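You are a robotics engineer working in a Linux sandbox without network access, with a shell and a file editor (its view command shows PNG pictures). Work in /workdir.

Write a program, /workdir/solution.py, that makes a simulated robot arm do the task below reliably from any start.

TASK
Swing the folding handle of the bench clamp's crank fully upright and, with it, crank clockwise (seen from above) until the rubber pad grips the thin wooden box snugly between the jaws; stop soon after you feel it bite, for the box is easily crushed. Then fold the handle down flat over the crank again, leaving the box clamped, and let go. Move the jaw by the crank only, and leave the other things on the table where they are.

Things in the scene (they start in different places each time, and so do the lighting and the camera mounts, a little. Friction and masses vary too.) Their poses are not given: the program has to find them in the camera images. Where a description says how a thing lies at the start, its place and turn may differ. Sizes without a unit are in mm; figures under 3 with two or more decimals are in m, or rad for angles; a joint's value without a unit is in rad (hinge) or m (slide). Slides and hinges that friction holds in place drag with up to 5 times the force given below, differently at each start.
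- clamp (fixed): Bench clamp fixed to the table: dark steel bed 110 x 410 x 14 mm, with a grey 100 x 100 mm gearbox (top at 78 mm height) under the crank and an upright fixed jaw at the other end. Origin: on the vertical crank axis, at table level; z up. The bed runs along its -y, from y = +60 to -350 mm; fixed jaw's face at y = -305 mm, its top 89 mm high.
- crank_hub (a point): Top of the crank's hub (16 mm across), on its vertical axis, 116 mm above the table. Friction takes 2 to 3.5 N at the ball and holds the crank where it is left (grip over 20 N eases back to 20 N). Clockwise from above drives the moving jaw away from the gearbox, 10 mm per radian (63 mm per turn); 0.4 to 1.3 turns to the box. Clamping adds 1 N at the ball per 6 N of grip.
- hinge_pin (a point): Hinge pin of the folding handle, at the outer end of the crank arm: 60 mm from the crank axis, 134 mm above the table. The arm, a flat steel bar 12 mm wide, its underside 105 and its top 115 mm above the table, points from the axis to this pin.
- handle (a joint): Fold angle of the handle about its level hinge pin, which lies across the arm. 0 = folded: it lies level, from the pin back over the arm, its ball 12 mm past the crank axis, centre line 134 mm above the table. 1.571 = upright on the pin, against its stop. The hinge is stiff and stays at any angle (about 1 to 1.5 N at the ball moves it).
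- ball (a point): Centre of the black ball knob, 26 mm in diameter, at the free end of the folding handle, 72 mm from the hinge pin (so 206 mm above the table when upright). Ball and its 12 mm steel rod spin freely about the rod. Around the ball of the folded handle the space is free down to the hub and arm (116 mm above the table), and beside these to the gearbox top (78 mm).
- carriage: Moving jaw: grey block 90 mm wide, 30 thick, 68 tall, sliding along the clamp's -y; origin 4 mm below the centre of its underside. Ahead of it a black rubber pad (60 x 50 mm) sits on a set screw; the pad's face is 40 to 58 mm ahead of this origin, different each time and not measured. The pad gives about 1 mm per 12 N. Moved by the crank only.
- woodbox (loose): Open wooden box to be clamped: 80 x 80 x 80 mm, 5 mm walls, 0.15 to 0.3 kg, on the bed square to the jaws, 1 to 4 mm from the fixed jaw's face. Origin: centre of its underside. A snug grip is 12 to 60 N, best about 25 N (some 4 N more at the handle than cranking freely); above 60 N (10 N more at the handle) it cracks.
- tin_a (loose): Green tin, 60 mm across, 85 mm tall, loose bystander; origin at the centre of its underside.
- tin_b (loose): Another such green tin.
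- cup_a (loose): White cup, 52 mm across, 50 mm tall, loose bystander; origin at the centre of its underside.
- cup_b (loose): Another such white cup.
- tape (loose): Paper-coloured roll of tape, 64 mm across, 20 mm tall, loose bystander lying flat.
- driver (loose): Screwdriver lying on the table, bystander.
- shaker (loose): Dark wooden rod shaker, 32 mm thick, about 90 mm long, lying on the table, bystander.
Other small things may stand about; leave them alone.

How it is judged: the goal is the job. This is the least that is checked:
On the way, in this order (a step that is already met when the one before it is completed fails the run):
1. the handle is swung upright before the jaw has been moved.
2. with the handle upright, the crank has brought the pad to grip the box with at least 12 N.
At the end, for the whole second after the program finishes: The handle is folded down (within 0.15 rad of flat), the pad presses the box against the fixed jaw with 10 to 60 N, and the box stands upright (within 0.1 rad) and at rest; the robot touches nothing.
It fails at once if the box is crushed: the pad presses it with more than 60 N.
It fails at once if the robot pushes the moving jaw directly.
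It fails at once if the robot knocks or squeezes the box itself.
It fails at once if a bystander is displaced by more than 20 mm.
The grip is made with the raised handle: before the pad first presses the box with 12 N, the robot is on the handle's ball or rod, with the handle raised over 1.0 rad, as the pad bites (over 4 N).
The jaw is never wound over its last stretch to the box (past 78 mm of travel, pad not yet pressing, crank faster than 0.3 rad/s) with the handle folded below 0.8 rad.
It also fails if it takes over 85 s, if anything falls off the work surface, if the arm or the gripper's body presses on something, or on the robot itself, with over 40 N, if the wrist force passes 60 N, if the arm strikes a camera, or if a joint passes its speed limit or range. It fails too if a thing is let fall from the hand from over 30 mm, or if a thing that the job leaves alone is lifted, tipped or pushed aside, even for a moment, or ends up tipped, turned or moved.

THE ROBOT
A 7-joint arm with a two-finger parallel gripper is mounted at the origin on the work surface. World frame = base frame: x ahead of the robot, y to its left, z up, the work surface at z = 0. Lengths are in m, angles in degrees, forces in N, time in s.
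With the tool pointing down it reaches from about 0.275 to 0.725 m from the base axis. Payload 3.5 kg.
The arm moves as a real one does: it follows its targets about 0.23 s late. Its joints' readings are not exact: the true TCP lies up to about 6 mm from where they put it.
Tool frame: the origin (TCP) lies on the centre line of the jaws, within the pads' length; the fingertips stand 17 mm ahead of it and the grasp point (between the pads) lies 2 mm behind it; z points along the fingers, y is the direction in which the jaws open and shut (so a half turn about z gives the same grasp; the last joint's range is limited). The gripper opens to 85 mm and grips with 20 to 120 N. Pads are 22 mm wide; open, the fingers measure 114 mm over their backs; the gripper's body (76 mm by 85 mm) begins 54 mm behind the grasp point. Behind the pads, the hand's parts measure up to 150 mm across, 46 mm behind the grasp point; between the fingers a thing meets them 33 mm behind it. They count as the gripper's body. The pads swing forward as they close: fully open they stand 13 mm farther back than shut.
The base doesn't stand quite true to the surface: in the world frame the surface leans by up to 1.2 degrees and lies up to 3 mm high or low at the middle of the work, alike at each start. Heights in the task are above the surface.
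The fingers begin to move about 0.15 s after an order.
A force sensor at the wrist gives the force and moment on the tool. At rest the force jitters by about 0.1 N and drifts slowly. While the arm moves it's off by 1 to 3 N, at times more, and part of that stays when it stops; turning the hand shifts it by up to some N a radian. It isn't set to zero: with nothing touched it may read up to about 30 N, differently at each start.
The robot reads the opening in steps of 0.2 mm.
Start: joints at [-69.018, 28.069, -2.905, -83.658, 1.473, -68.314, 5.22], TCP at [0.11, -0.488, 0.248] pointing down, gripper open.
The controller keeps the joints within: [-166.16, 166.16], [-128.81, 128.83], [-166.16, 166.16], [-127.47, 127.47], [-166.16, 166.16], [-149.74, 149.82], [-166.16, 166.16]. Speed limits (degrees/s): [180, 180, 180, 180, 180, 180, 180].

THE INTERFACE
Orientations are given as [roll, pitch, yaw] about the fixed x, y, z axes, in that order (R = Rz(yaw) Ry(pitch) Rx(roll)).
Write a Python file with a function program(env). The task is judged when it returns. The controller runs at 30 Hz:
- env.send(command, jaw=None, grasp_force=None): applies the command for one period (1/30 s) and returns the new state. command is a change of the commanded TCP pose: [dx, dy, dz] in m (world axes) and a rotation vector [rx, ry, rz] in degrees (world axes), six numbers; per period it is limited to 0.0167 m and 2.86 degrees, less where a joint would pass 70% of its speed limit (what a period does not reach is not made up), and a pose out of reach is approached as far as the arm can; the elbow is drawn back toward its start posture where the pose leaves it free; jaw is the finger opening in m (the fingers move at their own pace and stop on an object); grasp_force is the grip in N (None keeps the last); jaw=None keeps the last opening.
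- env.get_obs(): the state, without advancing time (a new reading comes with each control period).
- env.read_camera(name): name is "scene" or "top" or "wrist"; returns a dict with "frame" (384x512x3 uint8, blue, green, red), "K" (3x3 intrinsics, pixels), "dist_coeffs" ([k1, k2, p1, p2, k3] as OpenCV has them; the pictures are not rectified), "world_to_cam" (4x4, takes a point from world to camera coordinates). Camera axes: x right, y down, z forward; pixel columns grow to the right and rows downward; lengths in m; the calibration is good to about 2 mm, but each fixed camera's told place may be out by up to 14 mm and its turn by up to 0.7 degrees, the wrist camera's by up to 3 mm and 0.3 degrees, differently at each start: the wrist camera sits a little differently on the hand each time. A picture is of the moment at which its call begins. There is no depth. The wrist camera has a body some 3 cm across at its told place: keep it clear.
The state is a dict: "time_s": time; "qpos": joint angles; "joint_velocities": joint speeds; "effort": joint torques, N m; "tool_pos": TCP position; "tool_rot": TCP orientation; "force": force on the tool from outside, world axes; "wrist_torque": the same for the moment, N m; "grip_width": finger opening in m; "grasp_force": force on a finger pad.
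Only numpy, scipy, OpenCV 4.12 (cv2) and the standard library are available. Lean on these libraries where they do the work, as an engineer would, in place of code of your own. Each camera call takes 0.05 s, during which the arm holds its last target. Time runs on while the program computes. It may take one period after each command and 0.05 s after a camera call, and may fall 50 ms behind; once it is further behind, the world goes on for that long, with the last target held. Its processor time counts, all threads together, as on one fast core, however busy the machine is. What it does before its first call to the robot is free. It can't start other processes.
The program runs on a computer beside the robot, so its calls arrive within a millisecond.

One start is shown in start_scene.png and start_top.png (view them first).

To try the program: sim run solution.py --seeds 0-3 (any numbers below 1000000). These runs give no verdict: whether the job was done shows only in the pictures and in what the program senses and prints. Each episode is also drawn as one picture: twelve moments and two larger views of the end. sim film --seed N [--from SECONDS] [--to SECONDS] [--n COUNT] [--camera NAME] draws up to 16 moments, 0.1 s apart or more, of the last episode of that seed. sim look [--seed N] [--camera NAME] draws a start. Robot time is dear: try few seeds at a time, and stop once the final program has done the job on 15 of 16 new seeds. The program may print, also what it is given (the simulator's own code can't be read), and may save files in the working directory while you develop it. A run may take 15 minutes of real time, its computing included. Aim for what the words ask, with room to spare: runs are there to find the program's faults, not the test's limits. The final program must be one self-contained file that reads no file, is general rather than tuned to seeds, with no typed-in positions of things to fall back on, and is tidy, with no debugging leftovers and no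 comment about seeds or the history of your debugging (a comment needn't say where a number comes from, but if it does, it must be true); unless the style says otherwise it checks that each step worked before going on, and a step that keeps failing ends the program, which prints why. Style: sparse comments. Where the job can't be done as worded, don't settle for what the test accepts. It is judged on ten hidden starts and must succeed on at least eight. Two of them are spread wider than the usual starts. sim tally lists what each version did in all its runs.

View /workdir/start_scene.png

View /workdir/start_top.png

```bash
cd /workdir; ls -la; sim --help; nproc; python3 -c "import sys;print(sys.version)"
```

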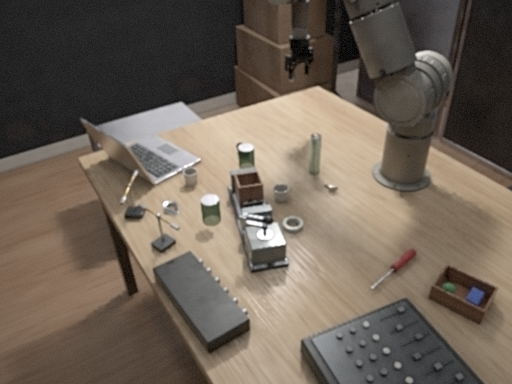

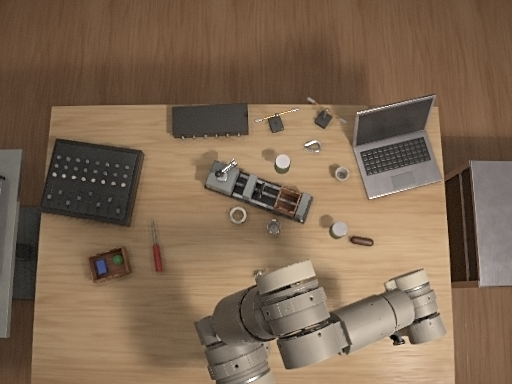

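```text
total 552
drwxr-xr-x  3 agent agent   4096 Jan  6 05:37 .
drwxr-xr-x 23 root  root    4096 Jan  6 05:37 ..
drwxr-xr-x  2 agent agent   4096 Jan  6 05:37 pics
-rw-r--r--  1 agent agent 282962 Jan  1  1970 start_scene.png
-rw-r--r--  1 agent agent 263008 Jan  1  1970 start_top.png
usage: sim [-h] {run,look,film,tally} ...

positional arguments:
  {run,look,film,tally}

options:
  -h, --help            show this help message and exit
4
3.13.15 (main, Aug  5 2026, 12:25:43) [GCC 15.3.0]
```

```bash
cd /workdir; sim run --help; sim look --help; sim film --help; ls pics; for s in 0 1 2 3; do sim look --seed $s --camera top; done; sim look --seed 0 --camera wrist; ls pics; python3 -c "import cv2,scipy,numpy;print(cv2.__version__,scipy.__version__,numpy.__version__)"; pip list 2>/dev/null
```

```text
usage: sim run [-h] [--seeds SEEDS] [--film] program

positional arguments:
  program

options:
  -h, --help     show this help message and exit
  --seeds SEEDS
  --film
usage: sim look [-h] [--seed SEED] [--camera CAMERA]

options:
  -h, --help       show this help message and exit
  --seed SEED
  --camera CAMERA
usage: sim film [-h] [--seed SEED] [--from START] [--to STOP] [--n N]
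                [--camera CAMERA]

options:
  -h, --help       show this help message and exit
  --seed SEED
  --from START
  --to STOP
  --n N
  --camera CAMERA
picture: /workdir/pics/look_1.png
picture: /workdir/pics/look_2.png
picture: /workdir/pics/look_3.png
picture: /workdir/pics/look_4.png
picture: /workdir/pics/look_5.png
look_1.png
look_2.png
look_3.png
look_4.png
look_5.png
4.12.0 1.16.1 2.3.5
```

```bash
cd /workdir; python3 -c "
import cv2,numpy as np
im=[cv2.imread(f'pics/look_{i}.png') for i in range(1,6)]
print([i.shape for i in im])
cv2.imwrite('m.png',np.vstack([np.hstack(im[:2]),np.hstack(im[2:4])]))"
```

View /workdir/m.png

View /workdir/pics/look_5.png

```text
[(384, 512, 3), (384, 512, 3), (384, 512, 3), (384, 512, 3), (384, 512, 3)]
```

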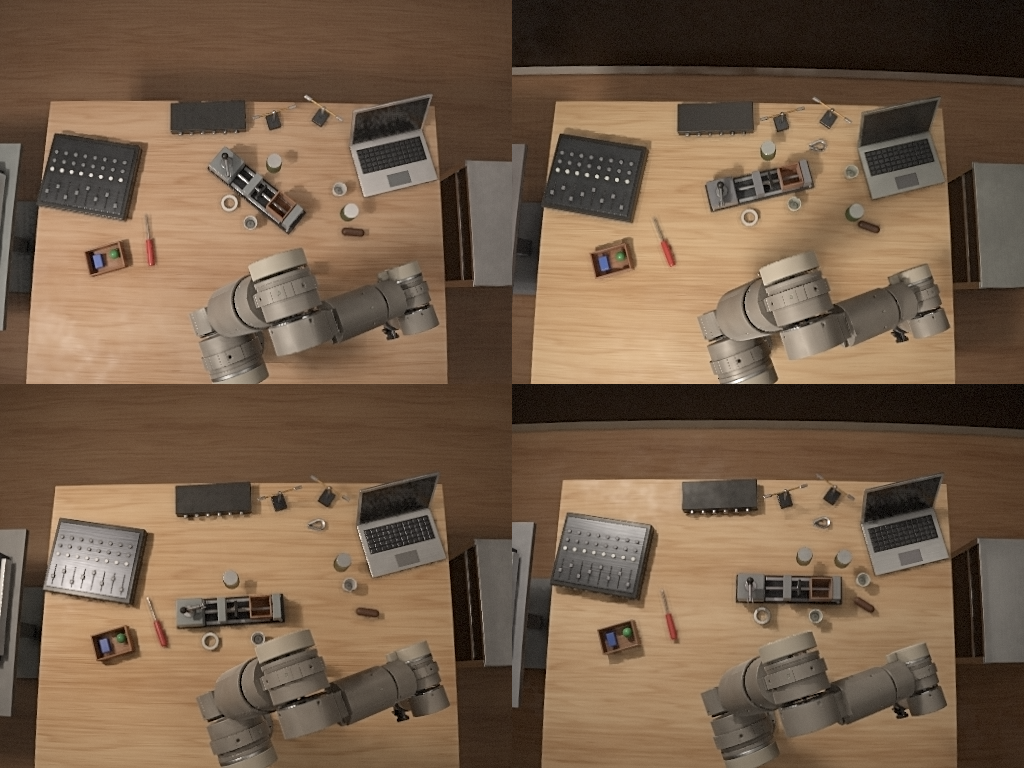

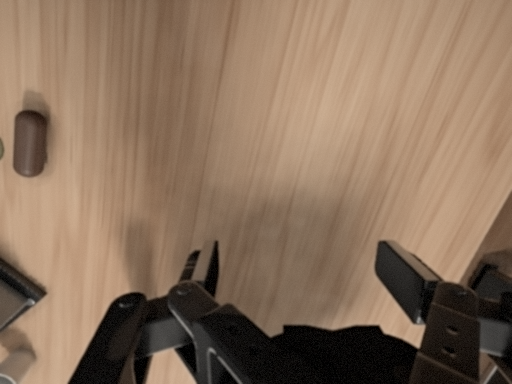

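```bash
cd /workdir; mkdir -p d; cat > probe.py <<'E'
import numpy as np, cv2, pickle, time, os
from scipy.spatial.transform import Rotation as R
def program(env):
    np.set_printoptions(precision=4,suppress=True)
    o=env.get_obs(); print(o)
    out={'obs':o}
    for n in ('top','scene','wrist'):
        c=env.read_camera(n); out[n]=c
        print(n,c['K'],c['dist_coeffs'],np.linalg.inv(c['world_to_cam']))
    T=np.eye(4);T[:3,:3]=R.from_euler('xyz',o['tool_rot'],degrees=True).as_matrix();T[:3,3]=o['tool_pos']
    print('cam in tool',np.linalg.inv(T)@np.linalg.inv(c['world_to_cam']))
    pickle.dump(out,open(f'd/p{len(os.listdir("d"))}.pkl','wb'))
E
sim run probe.py --seeds 0
```

```text
seed 0: ran (1.45 s)
  peaks (forces smoothed over 0.04 s; joint_speed as a share of its limit): {'wrist_N': 0.06, 'joint_speed': 0.0}
  printed:
    {'time_s': 0.0, 'qpos': array([-69.0114,  28.0719,  -2.7966, -84.0275,   1.5311, -68.3109,
             5.2198]), 'joint_velocities': array([-0.0632, -0.0752, -0.0314, -0.0149,  0.0834,  0.2809,  0.0342]), 'effort': array([ -0.5914, -75.8281,  -7.9946,  22.7501,  -2.0084,  -0.1614,
             0.0061]), 'tool_pos': array([ 0.1099, -0.4848,  0.246 ]), 'tool_rot': array([-179.9313,    0.3837,  -77.2736]), 'force': array([  9.2684,  18.1111, -30.3551]), 'wrist_torque': array([ 0.6156, -0.03  ,  0.1674]), 'grasp_force': 0.0, 'grip_width': 0.085324}
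    top [[479.8689   0.     257.4726]
     [  0.     479.8689 197.1744]
     [  0.       0.       1.    ]] [-0.1266  0.      0.      0.      0.    ] [[ 0.0051 -0.9794  0.2019  0.1748]
     [-1.     -0.0064 -0.0058 -0.0643]
     [ 0.007  -0.2018 -0.9794  1.8356]
     [ 0.      0.      0.      1.    ]]
    scene [[461.8521   0.     260.3398]
     [  0.     461.8521 193.4067]
     [  0.       0.       1.    ]] [-0.091  0.     0.     0.     0.   ] [[-0.8322  0.331  -0.4448  1.1528]
     [ 0.5544  0.4912 -0.6718  0.8877]
     [-0.0039 -0.8057 -0.5923  0.9459]
     [ 0.      0.      0.      1.    ]]
    wrist [[264.7653   0.     250.0721]
     [  0.     264.7653 189.8255]
     [  0.       0.       1.    ]] [0.0196 0.     0.     0.     0.    ] [[-0.9755 -0.2103 -0.0652  0.1497]
     [-0.2202  0.9306  0.2924 -0.5536]
     [-0.0008  0.2996 -0.9541  0.3713]
     [ 0.      0.      0.      1.    ]]
    cam in tool [[-0.0001 -0.9561 -0.2932  0.075 ]
     [ 1.     -0.0002  0.0004 -0.0239]
     [-0.0004 -0.2932  0.9561 -0.1257]
     [ 0.      0.      0.      1.    ]]
1 run
```

```bash
cd /workdir; python3 -c "
import cv2,numpy as np
im=[cv2.imread(f'pics/look_{i}.png') for i in range(1,5)]+[cv2.imread('start_top.png')]
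im=[cv2.resize(i[130:270,160:350],None,fx=3,fy=3,interpolation=cv2.INTER_CUBIC) for i in im]
im.append(cv2.resize(cv2.imread('start_scene.png')[150:290,160:350],None,fx=3,fy=3,interpolation=cv2.INTER_CUBIC))
cv2.imwrite('m.png',np.vstack([np.hstack(im[:3]),np.hstack(im[3:])]))"
```

View /workdir/m.png

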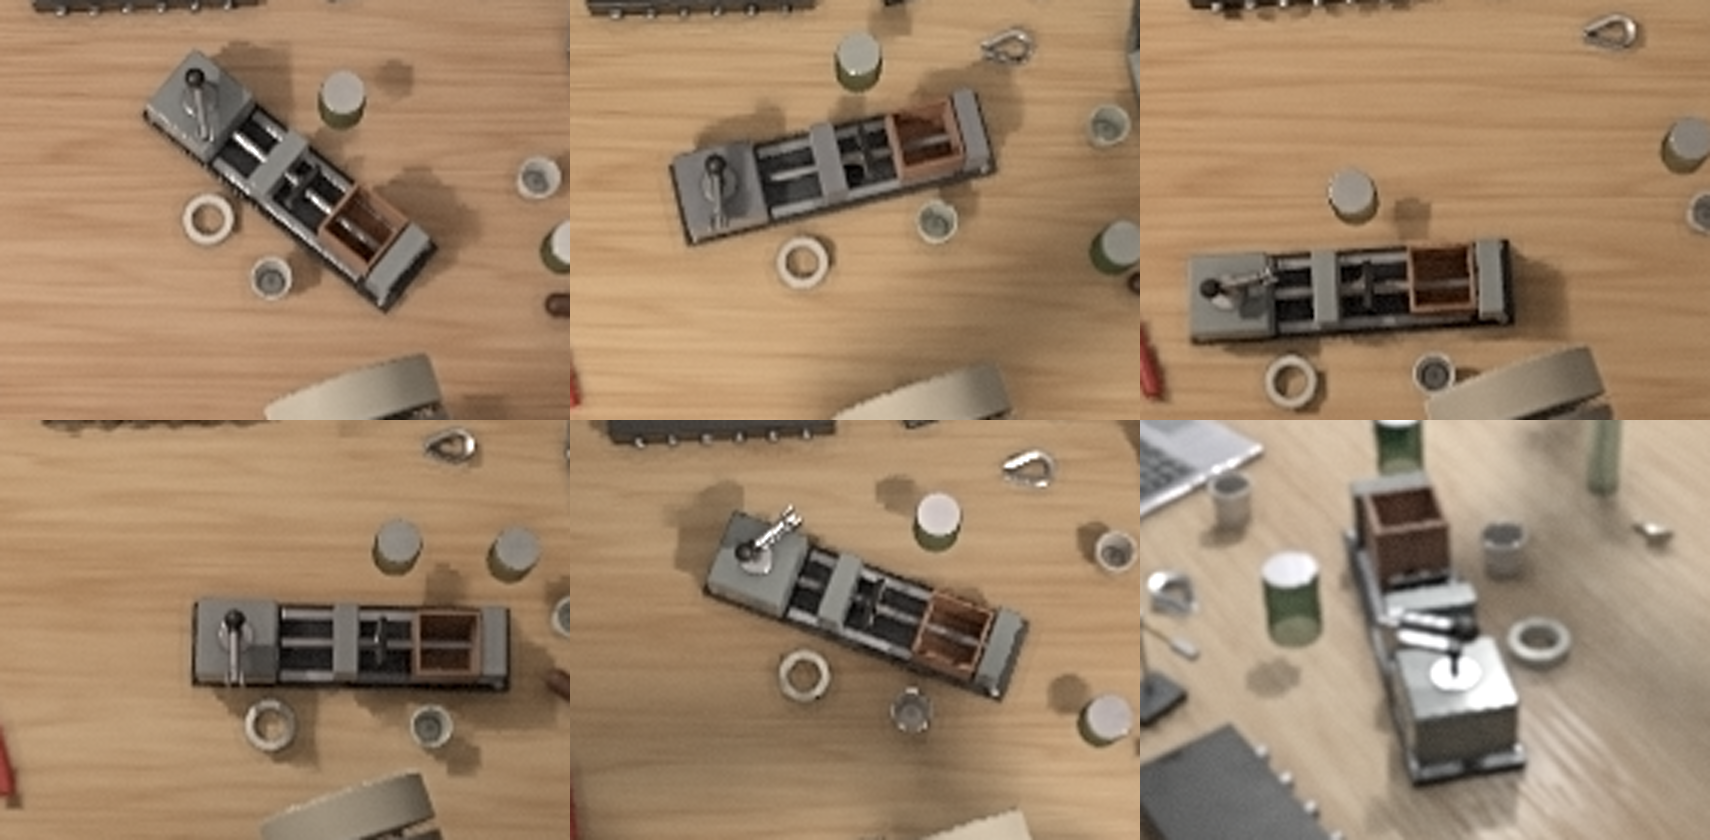

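```bash
cd /workdir; cat > coarse.py <<'E'
import cv2, numpy as np
from scipy.spatial.transform import Rotation

def project(cam, pts):
    T = np.asarray(cam["world_to_cam"]); K=np.asarray(cam["K"])
    p = np.asarray(pts) @ T[:3, :3].T + T[:3, 3]
    xy = p[..., :2] / p[..., 2:]
    k1,k2,p1,p2,k3 = cam["dist_coeffs"]
    r2 = (xy**2).sum(-1, keepdims=True)
    return xy*(1+r2*(k1+r2*(k2+r2*k3)))*[K[0,0],K[1,1]]+K[:2,2]

def plan_view(cam, image, centre, z, half, step):
    """Resamples a picture onto a level plane: rows run along x, columns along y."""
    s = np.arange(-round(half/step), round(half/step)+1)*step
    x, y = np.meshgrid(centre[0]+s, centre[1]+s, indexing="ij")
    uv = project(cam, np.stack([x, y, np.full_like(x, z)], -1)).astype(np.float32)
    return cv2.remap(image, uv, None, cv2.INTER_LINEAR, borderMode=cv2.BORDER_REPLICATE)

def find_clamp(cam):
    step, centre, half = 0.005, np.array([0.5, 0.0]), 0.6
    view = plan_view(cam, cam["frame"], centre, 0.06, half, step).astype(np.float32)
    sat = (view[...,2]-view[...,0])/(view[...,2]+10)
    val = view.mean(-1)
    inner = (slice(80,160),slice(60,180))
    wood_sat = np.median(sat[inner]); wood_val=np.median(val[inner])
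    grey = np.clip((0.8-sat/wood_sat)/0.3, 0, 1)
    dark = np.clip((0.8-val/wood_val)/0.3, 0, 1)
    brown = (1-grey)*dark
    s = np.arange(-50, 51)*step
    gx, gy = np.meshgrid(s, s, indexing="ij")
    best = (-9,)
    for yaw in np.radians(np.arange(0, 360, 4)):
        c, sn = np.cos(yaw), np.sin(yaw)
        x, y = c*gx+sn*gy, -sn*gx+c*gy-0.145
        def rect(w, y0, y1):
            return ((abs(x) < w) & (y > y0) & (y < y1)).astype(np.float32)
        def unit(m): return m/m.sum()
        box = rect(0.038, -0.30, -0.225)
        gear = rect(0.048,-0.048,0.048)
        body = rect(0.052, -0.215, 0.055)+rect(0.05,-0.345,-0.31)
        rim = rect(0.085, -0.385, 0.09)-rect(0.062, -0.36, 0.065)
        score = cv2.filter2D(grey, -1, unit(body)-unit(rim)) + cv2.filter2D(brown, -1, 0.6*unit(box))
        _, top, _, (j, i) = cv2.minMaxLoc(score)
        if top > best[0]:
            best = (top, centre-half+np.array([i, j])*step+0.145*np.array([-sn, c]), yaw)
    return best
if __name__=='__main__':
    import pickle,time
    cam=pickle.load(open('d/p0.pkl','rb'))['top']; out=[]
    for f in [f'pics/look_{i}.png' for i in range(1,5)]+['start_top.png']:
        cam['frame']=cv2.imread(f); t=time.process_time(); s,p,yaw=find_clamp(cam); print(s,p,np.degrees(yaw),time.process_time()-t)
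        print(project(cam,[*p,0.078]))
E
python3 coarse.py
```

```text
1.3379709720611572 [0.66522886 0.05230746] 324.0 0.560612583
[224.20859451 163.90591883]
1.3599200248718262 [0.55503258 0.10438295] 16.0 0.47886487700000013
[209.75534504 192.1826083 ]
1.397131085395813 [0.41988531 0.17964679] 4.0 0.47972098900000026
[188.56500637 227.76720864]
1.4079444408416748 [ 0.515 -0.005] 0.0 0.4766911969999996
[238.77236886 202.85550261]
1.346753716468811 [0.61959292 0.06125543] 340.0 0.48293549999999996
[221.59858003 175.54754825]
```

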